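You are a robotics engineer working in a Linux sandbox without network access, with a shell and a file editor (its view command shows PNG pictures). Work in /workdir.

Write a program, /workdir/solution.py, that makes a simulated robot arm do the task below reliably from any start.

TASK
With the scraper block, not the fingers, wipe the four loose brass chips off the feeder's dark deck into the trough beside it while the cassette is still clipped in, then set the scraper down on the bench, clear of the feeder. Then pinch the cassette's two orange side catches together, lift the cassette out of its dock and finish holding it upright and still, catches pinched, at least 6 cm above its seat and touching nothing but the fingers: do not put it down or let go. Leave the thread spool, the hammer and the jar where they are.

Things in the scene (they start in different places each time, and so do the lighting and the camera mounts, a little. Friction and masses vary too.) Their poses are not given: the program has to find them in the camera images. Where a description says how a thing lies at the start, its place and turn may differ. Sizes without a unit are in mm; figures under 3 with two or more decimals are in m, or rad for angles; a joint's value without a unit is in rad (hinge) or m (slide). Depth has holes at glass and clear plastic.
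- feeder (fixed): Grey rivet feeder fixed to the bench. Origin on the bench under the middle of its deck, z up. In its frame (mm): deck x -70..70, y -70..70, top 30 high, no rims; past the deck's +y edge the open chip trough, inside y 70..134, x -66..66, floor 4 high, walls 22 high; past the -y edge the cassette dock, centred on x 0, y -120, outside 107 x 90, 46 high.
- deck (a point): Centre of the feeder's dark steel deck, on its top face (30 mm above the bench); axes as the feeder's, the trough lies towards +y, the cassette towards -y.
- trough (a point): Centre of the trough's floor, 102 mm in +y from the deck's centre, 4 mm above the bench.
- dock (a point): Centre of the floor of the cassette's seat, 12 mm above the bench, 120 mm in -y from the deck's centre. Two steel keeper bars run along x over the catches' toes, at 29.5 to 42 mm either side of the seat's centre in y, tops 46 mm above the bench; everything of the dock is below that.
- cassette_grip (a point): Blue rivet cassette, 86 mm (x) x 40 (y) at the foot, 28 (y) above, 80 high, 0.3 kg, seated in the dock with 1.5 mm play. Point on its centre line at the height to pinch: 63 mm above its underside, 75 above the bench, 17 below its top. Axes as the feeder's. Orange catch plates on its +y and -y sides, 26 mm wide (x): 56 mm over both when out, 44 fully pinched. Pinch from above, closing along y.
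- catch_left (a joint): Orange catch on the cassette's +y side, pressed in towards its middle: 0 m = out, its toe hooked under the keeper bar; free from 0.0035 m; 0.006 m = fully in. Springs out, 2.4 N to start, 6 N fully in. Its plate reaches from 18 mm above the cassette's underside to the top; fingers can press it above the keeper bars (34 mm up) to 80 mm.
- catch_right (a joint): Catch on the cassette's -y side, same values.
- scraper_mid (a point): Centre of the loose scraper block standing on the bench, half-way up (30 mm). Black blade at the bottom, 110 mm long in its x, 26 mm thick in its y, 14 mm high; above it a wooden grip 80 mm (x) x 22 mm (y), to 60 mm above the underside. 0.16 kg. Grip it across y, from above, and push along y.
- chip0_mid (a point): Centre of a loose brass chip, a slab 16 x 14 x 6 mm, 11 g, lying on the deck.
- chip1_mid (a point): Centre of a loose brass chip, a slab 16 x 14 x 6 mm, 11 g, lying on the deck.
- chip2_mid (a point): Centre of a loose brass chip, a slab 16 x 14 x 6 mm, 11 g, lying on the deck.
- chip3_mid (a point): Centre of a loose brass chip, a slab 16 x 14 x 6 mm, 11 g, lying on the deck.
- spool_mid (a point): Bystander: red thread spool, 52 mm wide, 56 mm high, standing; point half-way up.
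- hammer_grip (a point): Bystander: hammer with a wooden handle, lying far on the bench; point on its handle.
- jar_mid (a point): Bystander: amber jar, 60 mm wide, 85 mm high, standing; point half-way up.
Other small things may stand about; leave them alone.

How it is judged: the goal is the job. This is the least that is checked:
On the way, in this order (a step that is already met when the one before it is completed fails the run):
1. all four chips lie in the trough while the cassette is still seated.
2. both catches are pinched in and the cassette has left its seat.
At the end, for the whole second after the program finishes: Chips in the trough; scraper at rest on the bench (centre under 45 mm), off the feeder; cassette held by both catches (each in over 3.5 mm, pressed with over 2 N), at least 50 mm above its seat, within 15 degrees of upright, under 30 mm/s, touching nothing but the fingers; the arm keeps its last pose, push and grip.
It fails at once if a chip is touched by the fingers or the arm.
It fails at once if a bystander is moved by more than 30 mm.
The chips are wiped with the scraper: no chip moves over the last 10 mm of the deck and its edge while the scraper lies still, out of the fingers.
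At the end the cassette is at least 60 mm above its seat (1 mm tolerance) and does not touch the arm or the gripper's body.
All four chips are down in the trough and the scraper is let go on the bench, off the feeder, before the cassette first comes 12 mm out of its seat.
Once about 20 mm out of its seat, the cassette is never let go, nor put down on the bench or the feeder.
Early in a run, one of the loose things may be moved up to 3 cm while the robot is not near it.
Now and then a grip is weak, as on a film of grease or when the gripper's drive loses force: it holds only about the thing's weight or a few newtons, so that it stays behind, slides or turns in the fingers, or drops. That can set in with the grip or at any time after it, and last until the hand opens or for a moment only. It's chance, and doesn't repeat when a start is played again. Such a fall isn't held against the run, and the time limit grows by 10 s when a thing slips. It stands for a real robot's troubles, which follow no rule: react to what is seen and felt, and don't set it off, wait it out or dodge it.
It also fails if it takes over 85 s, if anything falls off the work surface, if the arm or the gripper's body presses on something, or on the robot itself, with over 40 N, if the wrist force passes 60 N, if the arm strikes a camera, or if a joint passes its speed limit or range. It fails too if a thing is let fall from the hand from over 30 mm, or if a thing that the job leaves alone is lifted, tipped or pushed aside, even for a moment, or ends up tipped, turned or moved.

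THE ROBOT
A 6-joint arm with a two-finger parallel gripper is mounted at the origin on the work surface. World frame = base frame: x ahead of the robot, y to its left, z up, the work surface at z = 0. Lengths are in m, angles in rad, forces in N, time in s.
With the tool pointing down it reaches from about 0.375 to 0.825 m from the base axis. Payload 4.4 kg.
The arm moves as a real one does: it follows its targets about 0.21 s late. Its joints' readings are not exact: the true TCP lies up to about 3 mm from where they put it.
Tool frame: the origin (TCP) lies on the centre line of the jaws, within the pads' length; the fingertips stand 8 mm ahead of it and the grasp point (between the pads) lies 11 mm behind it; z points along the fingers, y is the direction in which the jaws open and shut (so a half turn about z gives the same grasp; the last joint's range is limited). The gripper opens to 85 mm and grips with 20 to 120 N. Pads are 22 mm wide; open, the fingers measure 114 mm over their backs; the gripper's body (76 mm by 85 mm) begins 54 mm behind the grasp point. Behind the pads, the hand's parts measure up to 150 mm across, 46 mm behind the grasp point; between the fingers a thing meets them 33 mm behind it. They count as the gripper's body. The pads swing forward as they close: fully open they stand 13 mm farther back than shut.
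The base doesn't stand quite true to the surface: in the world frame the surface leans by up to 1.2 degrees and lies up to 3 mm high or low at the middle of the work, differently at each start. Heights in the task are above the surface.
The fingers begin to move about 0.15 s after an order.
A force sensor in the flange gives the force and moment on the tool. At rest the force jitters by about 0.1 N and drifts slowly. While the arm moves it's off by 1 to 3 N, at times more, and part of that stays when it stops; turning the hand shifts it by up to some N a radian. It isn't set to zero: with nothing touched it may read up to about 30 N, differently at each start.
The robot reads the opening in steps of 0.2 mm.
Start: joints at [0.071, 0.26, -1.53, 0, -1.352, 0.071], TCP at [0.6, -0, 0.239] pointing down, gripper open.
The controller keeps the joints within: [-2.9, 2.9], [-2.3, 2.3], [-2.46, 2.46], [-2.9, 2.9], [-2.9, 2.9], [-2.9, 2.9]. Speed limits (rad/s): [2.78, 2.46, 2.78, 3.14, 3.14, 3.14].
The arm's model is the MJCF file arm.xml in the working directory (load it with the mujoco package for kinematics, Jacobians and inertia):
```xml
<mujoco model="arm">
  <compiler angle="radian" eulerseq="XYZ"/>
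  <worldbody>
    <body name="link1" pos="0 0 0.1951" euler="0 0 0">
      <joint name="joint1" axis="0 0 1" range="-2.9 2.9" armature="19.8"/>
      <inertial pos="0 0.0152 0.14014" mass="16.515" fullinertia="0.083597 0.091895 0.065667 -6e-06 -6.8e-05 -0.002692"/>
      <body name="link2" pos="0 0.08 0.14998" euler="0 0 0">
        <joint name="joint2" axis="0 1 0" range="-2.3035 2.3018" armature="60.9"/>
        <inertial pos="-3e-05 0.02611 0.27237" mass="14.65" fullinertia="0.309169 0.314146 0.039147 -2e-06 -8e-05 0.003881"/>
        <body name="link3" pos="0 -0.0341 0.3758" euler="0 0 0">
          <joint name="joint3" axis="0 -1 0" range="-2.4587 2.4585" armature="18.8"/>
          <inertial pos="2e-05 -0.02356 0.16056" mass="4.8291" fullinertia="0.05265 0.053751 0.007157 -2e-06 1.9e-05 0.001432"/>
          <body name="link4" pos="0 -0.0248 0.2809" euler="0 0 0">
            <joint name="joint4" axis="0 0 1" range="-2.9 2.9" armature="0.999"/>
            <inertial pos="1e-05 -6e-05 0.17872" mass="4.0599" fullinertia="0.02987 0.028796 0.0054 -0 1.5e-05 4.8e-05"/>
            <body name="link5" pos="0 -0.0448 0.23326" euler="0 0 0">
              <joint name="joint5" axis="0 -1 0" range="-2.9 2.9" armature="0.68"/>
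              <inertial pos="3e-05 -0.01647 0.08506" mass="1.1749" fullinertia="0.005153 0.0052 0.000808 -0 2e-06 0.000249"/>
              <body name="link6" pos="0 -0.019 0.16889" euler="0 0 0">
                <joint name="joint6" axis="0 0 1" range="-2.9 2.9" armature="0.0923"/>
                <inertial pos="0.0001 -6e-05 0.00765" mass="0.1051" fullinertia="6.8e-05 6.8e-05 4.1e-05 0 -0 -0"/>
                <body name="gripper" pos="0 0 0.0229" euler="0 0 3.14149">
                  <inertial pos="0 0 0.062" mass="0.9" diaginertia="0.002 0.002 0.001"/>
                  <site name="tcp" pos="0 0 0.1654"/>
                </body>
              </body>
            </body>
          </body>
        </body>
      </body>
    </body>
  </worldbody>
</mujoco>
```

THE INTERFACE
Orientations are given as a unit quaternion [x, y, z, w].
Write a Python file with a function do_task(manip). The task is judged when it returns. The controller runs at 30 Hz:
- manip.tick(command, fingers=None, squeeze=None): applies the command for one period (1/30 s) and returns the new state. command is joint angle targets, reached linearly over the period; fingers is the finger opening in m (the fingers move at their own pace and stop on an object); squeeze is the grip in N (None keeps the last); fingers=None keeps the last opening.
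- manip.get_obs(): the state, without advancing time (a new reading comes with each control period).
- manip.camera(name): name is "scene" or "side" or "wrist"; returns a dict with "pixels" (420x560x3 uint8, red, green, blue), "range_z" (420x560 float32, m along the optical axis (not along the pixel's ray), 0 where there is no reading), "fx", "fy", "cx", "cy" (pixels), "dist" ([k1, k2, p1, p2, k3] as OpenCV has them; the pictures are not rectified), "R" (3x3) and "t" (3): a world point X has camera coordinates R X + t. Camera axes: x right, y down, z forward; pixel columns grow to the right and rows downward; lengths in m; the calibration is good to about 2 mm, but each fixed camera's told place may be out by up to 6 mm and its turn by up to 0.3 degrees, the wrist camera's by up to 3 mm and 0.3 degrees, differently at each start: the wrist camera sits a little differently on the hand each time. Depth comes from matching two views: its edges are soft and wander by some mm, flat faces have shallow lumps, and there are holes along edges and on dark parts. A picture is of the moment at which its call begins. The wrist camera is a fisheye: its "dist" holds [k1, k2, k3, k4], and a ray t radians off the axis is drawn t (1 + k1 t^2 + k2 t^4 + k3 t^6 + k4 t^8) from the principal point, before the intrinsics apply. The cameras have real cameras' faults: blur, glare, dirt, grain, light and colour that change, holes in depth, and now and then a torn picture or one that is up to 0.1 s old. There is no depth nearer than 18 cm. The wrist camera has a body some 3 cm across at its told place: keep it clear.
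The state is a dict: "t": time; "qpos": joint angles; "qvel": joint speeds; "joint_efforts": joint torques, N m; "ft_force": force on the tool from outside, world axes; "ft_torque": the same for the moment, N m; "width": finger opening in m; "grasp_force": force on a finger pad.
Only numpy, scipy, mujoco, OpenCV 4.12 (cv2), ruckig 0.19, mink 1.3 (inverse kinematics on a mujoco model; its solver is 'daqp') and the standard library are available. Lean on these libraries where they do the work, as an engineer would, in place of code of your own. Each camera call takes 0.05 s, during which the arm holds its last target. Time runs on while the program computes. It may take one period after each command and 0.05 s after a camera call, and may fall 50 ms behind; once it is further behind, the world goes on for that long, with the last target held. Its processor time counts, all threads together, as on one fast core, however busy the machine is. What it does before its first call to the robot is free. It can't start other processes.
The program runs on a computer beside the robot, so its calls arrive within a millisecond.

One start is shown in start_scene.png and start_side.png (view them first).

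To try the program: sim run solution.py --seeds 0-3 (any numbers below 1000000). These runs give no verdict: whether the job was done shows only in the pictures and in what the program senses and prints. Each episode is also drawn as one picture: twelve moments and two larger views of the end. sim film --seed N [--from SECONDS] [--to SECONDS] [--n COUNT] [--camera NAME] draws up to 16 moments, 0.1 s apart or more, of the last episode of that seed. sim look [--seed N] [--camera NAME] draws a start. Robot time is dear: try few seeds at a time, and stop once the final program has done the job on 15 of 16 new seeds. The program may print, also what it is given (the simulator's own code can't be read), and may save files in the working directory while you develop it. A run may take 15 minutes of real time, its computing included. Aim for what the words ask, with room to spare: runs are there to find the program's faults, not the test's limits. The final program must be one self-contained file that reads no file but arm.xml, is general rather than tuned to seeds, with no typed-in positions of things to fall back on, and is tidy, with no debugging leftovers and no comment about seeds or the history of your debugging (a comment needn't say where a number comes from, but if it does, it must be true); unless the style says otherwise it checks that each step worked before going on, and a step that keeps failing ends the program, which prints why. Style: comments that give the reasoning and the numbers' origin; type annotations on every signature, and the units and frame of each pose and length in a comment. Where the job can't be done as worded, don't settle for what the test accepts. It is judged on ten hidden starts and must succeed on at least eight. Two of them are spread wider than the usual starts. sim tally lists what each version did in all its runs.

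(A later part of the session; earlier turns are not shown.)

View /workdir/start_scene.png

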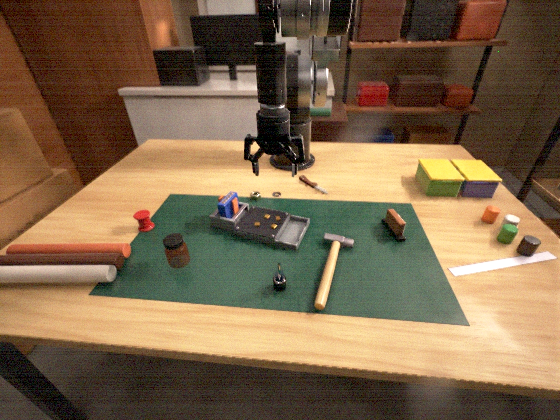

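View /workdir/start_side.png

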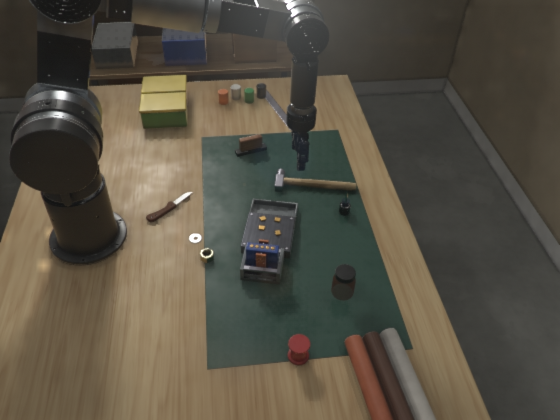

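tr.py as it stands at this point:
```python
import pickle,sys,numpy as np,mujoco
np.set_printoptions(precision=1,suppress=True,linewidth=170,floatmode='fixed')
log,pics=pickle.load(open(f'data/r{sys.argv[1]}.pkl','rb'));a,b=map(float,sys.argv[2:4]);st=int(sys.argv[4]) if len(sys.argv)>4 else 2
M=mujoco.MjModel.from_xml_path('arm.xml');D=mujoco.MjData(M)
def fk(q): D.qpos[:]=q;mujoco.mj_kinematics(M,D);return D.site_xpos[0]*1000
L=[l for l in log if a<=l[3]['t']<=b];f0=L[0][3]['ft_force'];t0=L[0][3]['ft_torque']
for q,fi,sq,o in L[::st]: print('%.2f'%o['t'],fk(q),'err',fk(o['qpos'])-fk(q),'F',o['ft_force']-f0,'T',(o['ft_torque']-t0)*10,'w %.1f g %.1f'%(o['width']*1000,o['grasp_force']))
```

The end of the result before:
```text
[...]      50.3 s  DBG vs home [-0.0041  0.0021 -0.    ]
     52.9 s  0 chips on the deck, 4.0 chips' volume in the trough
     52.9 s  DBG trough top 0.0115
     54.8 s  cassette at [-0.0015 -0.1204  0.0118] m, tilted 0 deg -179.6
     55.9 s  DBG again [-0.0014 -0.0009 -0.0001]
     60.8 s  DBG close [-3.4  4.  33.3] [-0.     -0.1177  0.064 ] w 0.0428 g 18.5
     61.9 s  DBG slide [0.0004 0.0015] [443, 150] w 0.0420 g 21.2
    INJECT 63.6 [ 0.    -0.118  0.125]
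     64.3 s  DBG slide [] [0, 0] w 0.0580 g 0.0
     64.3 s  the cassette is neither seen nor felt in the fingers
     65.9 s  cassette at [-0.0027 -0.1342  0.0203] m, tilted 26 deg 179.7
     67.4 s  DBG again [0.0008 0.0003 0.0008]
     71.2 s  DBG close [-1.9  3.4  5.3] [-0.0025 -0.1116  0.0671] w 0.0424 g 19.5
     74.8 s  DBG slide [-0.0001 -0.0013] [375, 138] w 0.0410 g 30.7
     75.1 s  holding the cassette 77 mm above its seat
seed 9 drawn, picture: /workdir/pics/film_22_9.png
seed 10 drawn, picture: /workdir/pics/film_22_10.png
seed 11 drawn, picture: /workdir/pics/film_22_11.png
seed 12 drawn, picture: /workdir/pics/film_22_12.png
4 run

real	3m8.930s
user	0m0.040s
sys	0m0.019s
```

```bash
cd /workdir; sim film --seed 9 --from 62 --to 75.5 --n 12 --camera wrist; python tr.py 44148 57.5 62 3;  python tr.py 48892 35.5 37.2 2
```

View /workdir/pics/film_22_9.png

```text
picture: /workdir/pics/part_1_9.png
57.51 [497.7  -3.5  61.6] err [-0.8  0.5  5.1] F [0.0 0.0 0.0] T [0.0 0.0 0.0] w 80.0 g 0.0
57.61 [497.7  -3.5  61.6] err [-1.1  0.4  1.4] F [-1.1  0.8  0.5] T [-0.0 -0.2  0.2] w 80.0 g 0.0
57.71 [497.7  -3.5  61.6] err [-0.8  0.4  0.1] F [-0.3  0.3 -0.1] T [-0.0 -0.0  0.1] w 80.0 g 0.0
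57.81 [497.7  -3.5  61.6] err [-0.3  0.5  0.1] F [-0.6  0.1  0.4] T [ 0.2 -0.2  0.1] w 80.0 g 0.0
57.91 [497.7  -3.5  61.6] err [-0.0  0.5  0.0] F [-0.4 -0.0  0.1] T [ 0.1 -0.1  0.0] w 80.0 g 0.0
58.01 [497.7  -3.5  62.4] err [ 0.0  0.5 -0.7] F [-0.5  0.2  0.4] T [ 0.1 -0.1  0.0] w 80.0 g 0.0
58.11 [497.7  -3.5  64.0] err [ 0.1  0.2 -2.3] F [-0.3  0.3  0.1] T [ 0.0 -0.1  0.1] w 80.0 g 0.0
58.21 [497.7  -3.4  65.7] err [ 0.2  0.0 -4.0] F [-0.5  0.1 -0.2] T [ 0.2 -0.2  0.1] w 80.0 g 0.0
58.31 [497.7  -3.4  66.5] err [ 0.2  0.0 -4.8] F [-0.6  0.3 -0.1] T [ 0.1 -0.2  0.2] w 80.0 g 0.0
58.41 [497.7  -3.4  66.6] err [-0.2 -0.0 -4.2] F [-0.3  0.1  0.3] T [-0.0  0.0  0.0] w 80.0 g 0.0
58.51 [497.7  -3.4  66.6] err [-0.7 -0.1 -2.6] F [-0.7  0.4 -0.3] T [-0.1 -0.1  0.1] w 80.0 g 0.0
58.61 [497.7  -3.4  66.6] err [-0.5 -0.1 -1.2] F [-0.7  0.1 -1.0] T [-0.4 -0.0  0.1] w 80.0 g 0.0
58.71 [497.7  -3.4  66.6] err [-0.4 -0.1 -0.5] F [-0.7  0.5 -1.0] T [-0.3  0.1  0.1] w 80.0 g 0.0
58.81 [497.7  -3.4  66.6] err [-0.6 -0.1 -0.5] F [-0.4  0.6 -0.8] T [-0.3  0.1  0.1] w 80.0 g 0.0
58.91 [497.7  -3.4  66.6] err [-0.8 -0.1 -0.5] F [-0.3  0.0 -1.4] T [-0.3  0.0  0.1] w 78.6 g 0.0
59.01 [497.7  -3.4  66.6] err [-0.8 -0.1 -0.5] F [-0.9  0.5 -0.9] T [-0.3  0.1  0.2] w 65.1 g 0.0
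59.11 [497.7  -3.4  66.6] err [-0.8 -0.1 -0.4] F [-0.9  1.0  7.4] T [ 0.5 -0.0  0.1] w 50.3 g 4.2
59.21 [497.7  -3.4  66.6] err [-0.7 -0.1 -0.3] F [-3.8  5.2 31.9] T [9.3 5.0 0.2] w 42.8 g 18.5
59.31 [497.7  -3.4  66.6] err [-0.7 -0.2 -0.3] F [-3.3  5.2 31.9] T [9.6 5.3 0.2] w 42.8 g 18.5
59.41 [497.7  -3.2  66.6] err [-0.8 -0.3 -0.3] F [-3.5  5.5 31.8] T [9.8 5.2 0.2] w 42.8 g 18.5
59.51 [497.7  -3.1  66.6] err [-0.8 -0.5 -0.3] F [-3.3  5.2 31.9] T [9.7 5.3 0.2] w 42.8 g 18.5
59.61 [497.7  -2.9  66.6] err [-0.8 -0.6 -0.3] F [-3.8  5.4 32.0] T [9.7 5.2 0.2] w 42.8 g 18.5
59.71 [497.8  -2.8  66.6] err [-0.8 -0.7 -0.3] F [-3.4  5.5 32.0] T [9.7 5.2 0.2] w 42.8 g 18.5
59.81 [497.8  -2.6  66.6] err [-0.9 -0.9 -0.3] F [-3.2  5.6 32.0] T [9.7 5.3 0.0] w 42.8 g 18.5
59.91 [497.8  -2.5  66.6] err [-0.9 -1.1 -0.3] F [-3.3  5.5 31.9] T [9.8 5.3 0.1] w 42.8 g 18.5
60.01 [497.9  -2.3  66.5] err [-0.9 -1.2 -0.3] F [-3.5  5.5 31.7] T [9.6 5.2 0.1] w 42.8 g 18.5
60.11 [497.9  -2.2  66.5] err [-1.0 -1.4 -0.3] F [-3.3  5.6 31.5] T [9.8 5.1 0.0] w 42.8 g 18.5
60.21 [497.9  -2.0  66.5] err [-1.0 -1.5 -0.3] F [-3.5  5.6 32.2] T [9.7 5.2 0.1] w 42.8 g 18.5
60.31 [497.9  -1.9  66.5] err [-1.0 -1.7 -0.3] F [-3.7  5.5 32.1] T [9.7 5.2 0.5] w 42.8 g 18.5
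60.41 [498.0  -1.7  66.5] err [-1.1 -1.8 -0.3] F [-3.5  5.6 31.8] T [9.6 5.2 0.5] w 42.8 g 18.5
60.51 [498.0  -1.6  66.5] err [-1.1 -2.0 -0.3] F [-3.8  5.8 32.0] T [9.7 5.2 0.6] w 42.8 g 18.5
60.61 [498.0  -1.4  66.5] err [-1.1 -2.1 -0.3] F [-3.3  5.2 31.8] T [9.8 5.3 0.8] w 42.8 g 18.5
60.71 [498.1  -1.3  66.5] err [-1.1 -2.3 -0.3] F [-3.4  5.6 31.5] T [9.8 5.2 0.7] w 42.8 g 18.5
60.81 [498.1  -1.2  66.5] err [-1.1 -2.4 -0.3] F [-3.9  5.8 32.2] T [9.8 5.2 1.1] w 42.8 g 18.5
60.91 [498.1  -1.1  66.8] err [-1.1 -2.4 -0.6] F [-3.3  5.4 32.1] T [9.9 5.2 1.1] w 42.8 g 18.5
61.01 [498.1  -1.1  67.8] err [-1.1 -2.4 -1.6] F [-3.2  5.4 32.0] T [9.8 5.1 1.1] w 42.8 g 18.5
61.11 [498.1  -1.1  69.7] err [-1.2 -2.4 -3.4] F [ 1.8  6.2 28.9] T [11.7 -5.4  1.1] w 42.8 g 17.9
61.21 [498.0  -1.1  72.0] err [-1.9 -2.5 -5.4] F [2.3 0.7 6.4] T [ 0.6 -6.0  0.2] w 42.4 g 19.3
61.31 [498.0  -1.0  74.3] err [-2.8 -2.7 -7.0] F [ 4.0 -0.1 -4.6] T [-2.0 -9.7  0.0] w 42.0 g 20.8
61.41 [498.0  -1.0  76.6] err [-2.9 -2.7 -7.4] F [ 3.4 -0.3 -4.1] T [-1.9 -9.0  0.2] w 42.0 g 21.0
61.51 [498.0  -1.0  78.3] err [-2.4 -2.3 -6.1] F [-1.0  0.6 -3.5] T [-0.2  0.5  0.2] w 42.0 g 21.2
61.61 [498.0  -1.0  79.3] err [-1.2 -1.3 -3.8] F [-0.3  0.2 -2.8] T [-0.2 -0.0  0.1] w 42.0 g 21.2
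61.71 [498.0  -1.0  79.5] err [-0.3 -0.6 -1.6] F [-0.6  0.5 -3.2] T [-0.1 -0.0 -0.0] w 42.0 g 21.2
61.81 [498.0  -1.0  79.5] err [ 0.0 -0.2 -0.3] F [-0.5 -0.1 -3.5] T [-0.2  0.0  0.0] w 42.0 g 21.2
61.91 [498.0  -1.0  79.5] err [-0.0 -0.1 -0.1] F [-0.8  0.1 -3.6] T [-0.1 -0.1  0.1] w 42.0 g 21.2
35.52 [543.3  57.5  61.7] err [ 0.0  1.2 -0.1] F [0.0 0.0 0.0] T [0.0 0.0 0.0] w 22.8 g 0.1
35.59 [543.3  57.5  61.7] err [-0.4  0.8  0.2] F [ 0.1 -0.7  0.4] T [0.3 0.2 0.1] w 22.8 g 0.1
35.66 [543.3  57.5  61.7] err [-0.4  0.7  0.4] F [-0.1 -0.4 -0.2] T [0.3 0.3 0.1] w 22.8 g 0.1
35.73 [543.3  57.5  61.7] err [-0.4  0.7  0.5] F [-0.2 -0.6  0.3] T [-0.1  0.3  0.2] w 22.8 g 0.0
35.79 [543.3  57.5  61.7] err [-0.4  0.7  0.5] F [-0.0 -0.2  0.3] T [-0.1  0.2  0.2] w 22.8 g 0.0
35.86 [543.3  57.5  61.7] err [-0.3  0.7  0.6] F [ 0.6 -0.4  6.9] T [ 0.5 -0.5  0.2] w 21.8 g 20.7
35.92 [543.3  57.5  61.7] err [-0.3  0.7  0.6] F [-0.2 -0.7  6.8] T [0.2 0.2 0.0] w 21.8 g 20.8
35.99 [543.3  57.5  61.7] err [-0.4  0.7  0.5] F [ 0.3 -0.7  2.5] T [ 0.3 -0.5  0.1] w 21.8 g 20.1
36.06 [543.3  57.5  61.8] err [-0.4  0.7  0.4] F [ 0.5 -0.5 -0.0] T [-0.0  0.1  0.2] w 21.8 g 18.5
36.12 [543.3  57.5  62.5] err [-0.4  0.7 -0.3] F [-0.1 -0.7 -0.3] T [-0.1  0.3  0.2] w 22.0 g 9.6
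36.19 [543.3  57.5  64.3] err [-0.4  0.7 -2.1] F [-0.3 -0.2 -0.3] T [0.3 0.4 0.2] w 22.0 g 9.2
36.26 [543.3  57.5  67.2] err [-0.4  0.5 -4.9] F [-0.1 -0.8 -0.2] T [0.1 0.3 0.2] w 22.0 g 9.1
36.33 [543.4  57.5  71.1] err [-0.4  0.2 -8.6] F [-0.7 -0.7 -0.4] T [-0.2  0.5  0.1] w 22.0 g 9.1
36.39 [543.5  57.4  75.6] err [  0.1   0.2 -12.2] F [ 0.3 -0.6 -1.2] T [-0.4  0.6  0.1] w 22.0 g 8.8
36.46 [543.5  57.4  80.2] err [ -0.2   0.2 -14.6] F [ 0.7 -1.4 -1.6] T [ 0.2 -0.2  0.2] w 22.0 g 8.2
36.52 [543.6  57.4  84.1] err [ -2.0  -0.1 -15.4] F [-0.5 -1.0 -0.8] T [ 0.3 -0.1  0.2] w 22.0 g 7.2
36.59 [543.7  57.4  87.0] err [ -3.1  -0.3 -14.4] F [ 0.1 -0.9 -0.9] T [ 0.3 -0.2  0.2] w 22.0 g 6.3
36.66 [543.7  57.4  88.8] err [ -4.0  -0.4 -12.2] F [ 0.3 -1.2 -0.2] T [0.3 0.0 0.2] w 21.8 g 8.1
36.73 [543.7  57.4  89.6] err [-3.5 -0.3 -8.6] F [-0.7 -1.3 -0.9] T [-0.2  0.3  0.3] w 21.8 g 9.0
36.79 [543.7  57.4  89.7] err [-1.8 -0.2 -4.5] F [-0.7 -1.4 -1.2] T [-0.1  0.4  0.2] w 21.8 g 9.0
36.86 [543.7  57.4  89.7] err [-0.2 -0.1 -1.5] F [-0.6 -1.4 -0.9] T [-0.0  0.1  0.2] w 21.8 g 9.0
36.92 [543.7  57.4  89.7] err [ 0.5 -0.0 -0.2] F [-0.8 -1.1 -0.3] T [0.0 0.2 0.1] w 21.8 g 9.0
36.99 [543.7  57.4  89.7] err [ 0.5 -0.0  0.1] F [-0.7 -0.9 -0.7] T [ 0.1 -0.2  0.2] w 21.8 g 9.0
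```

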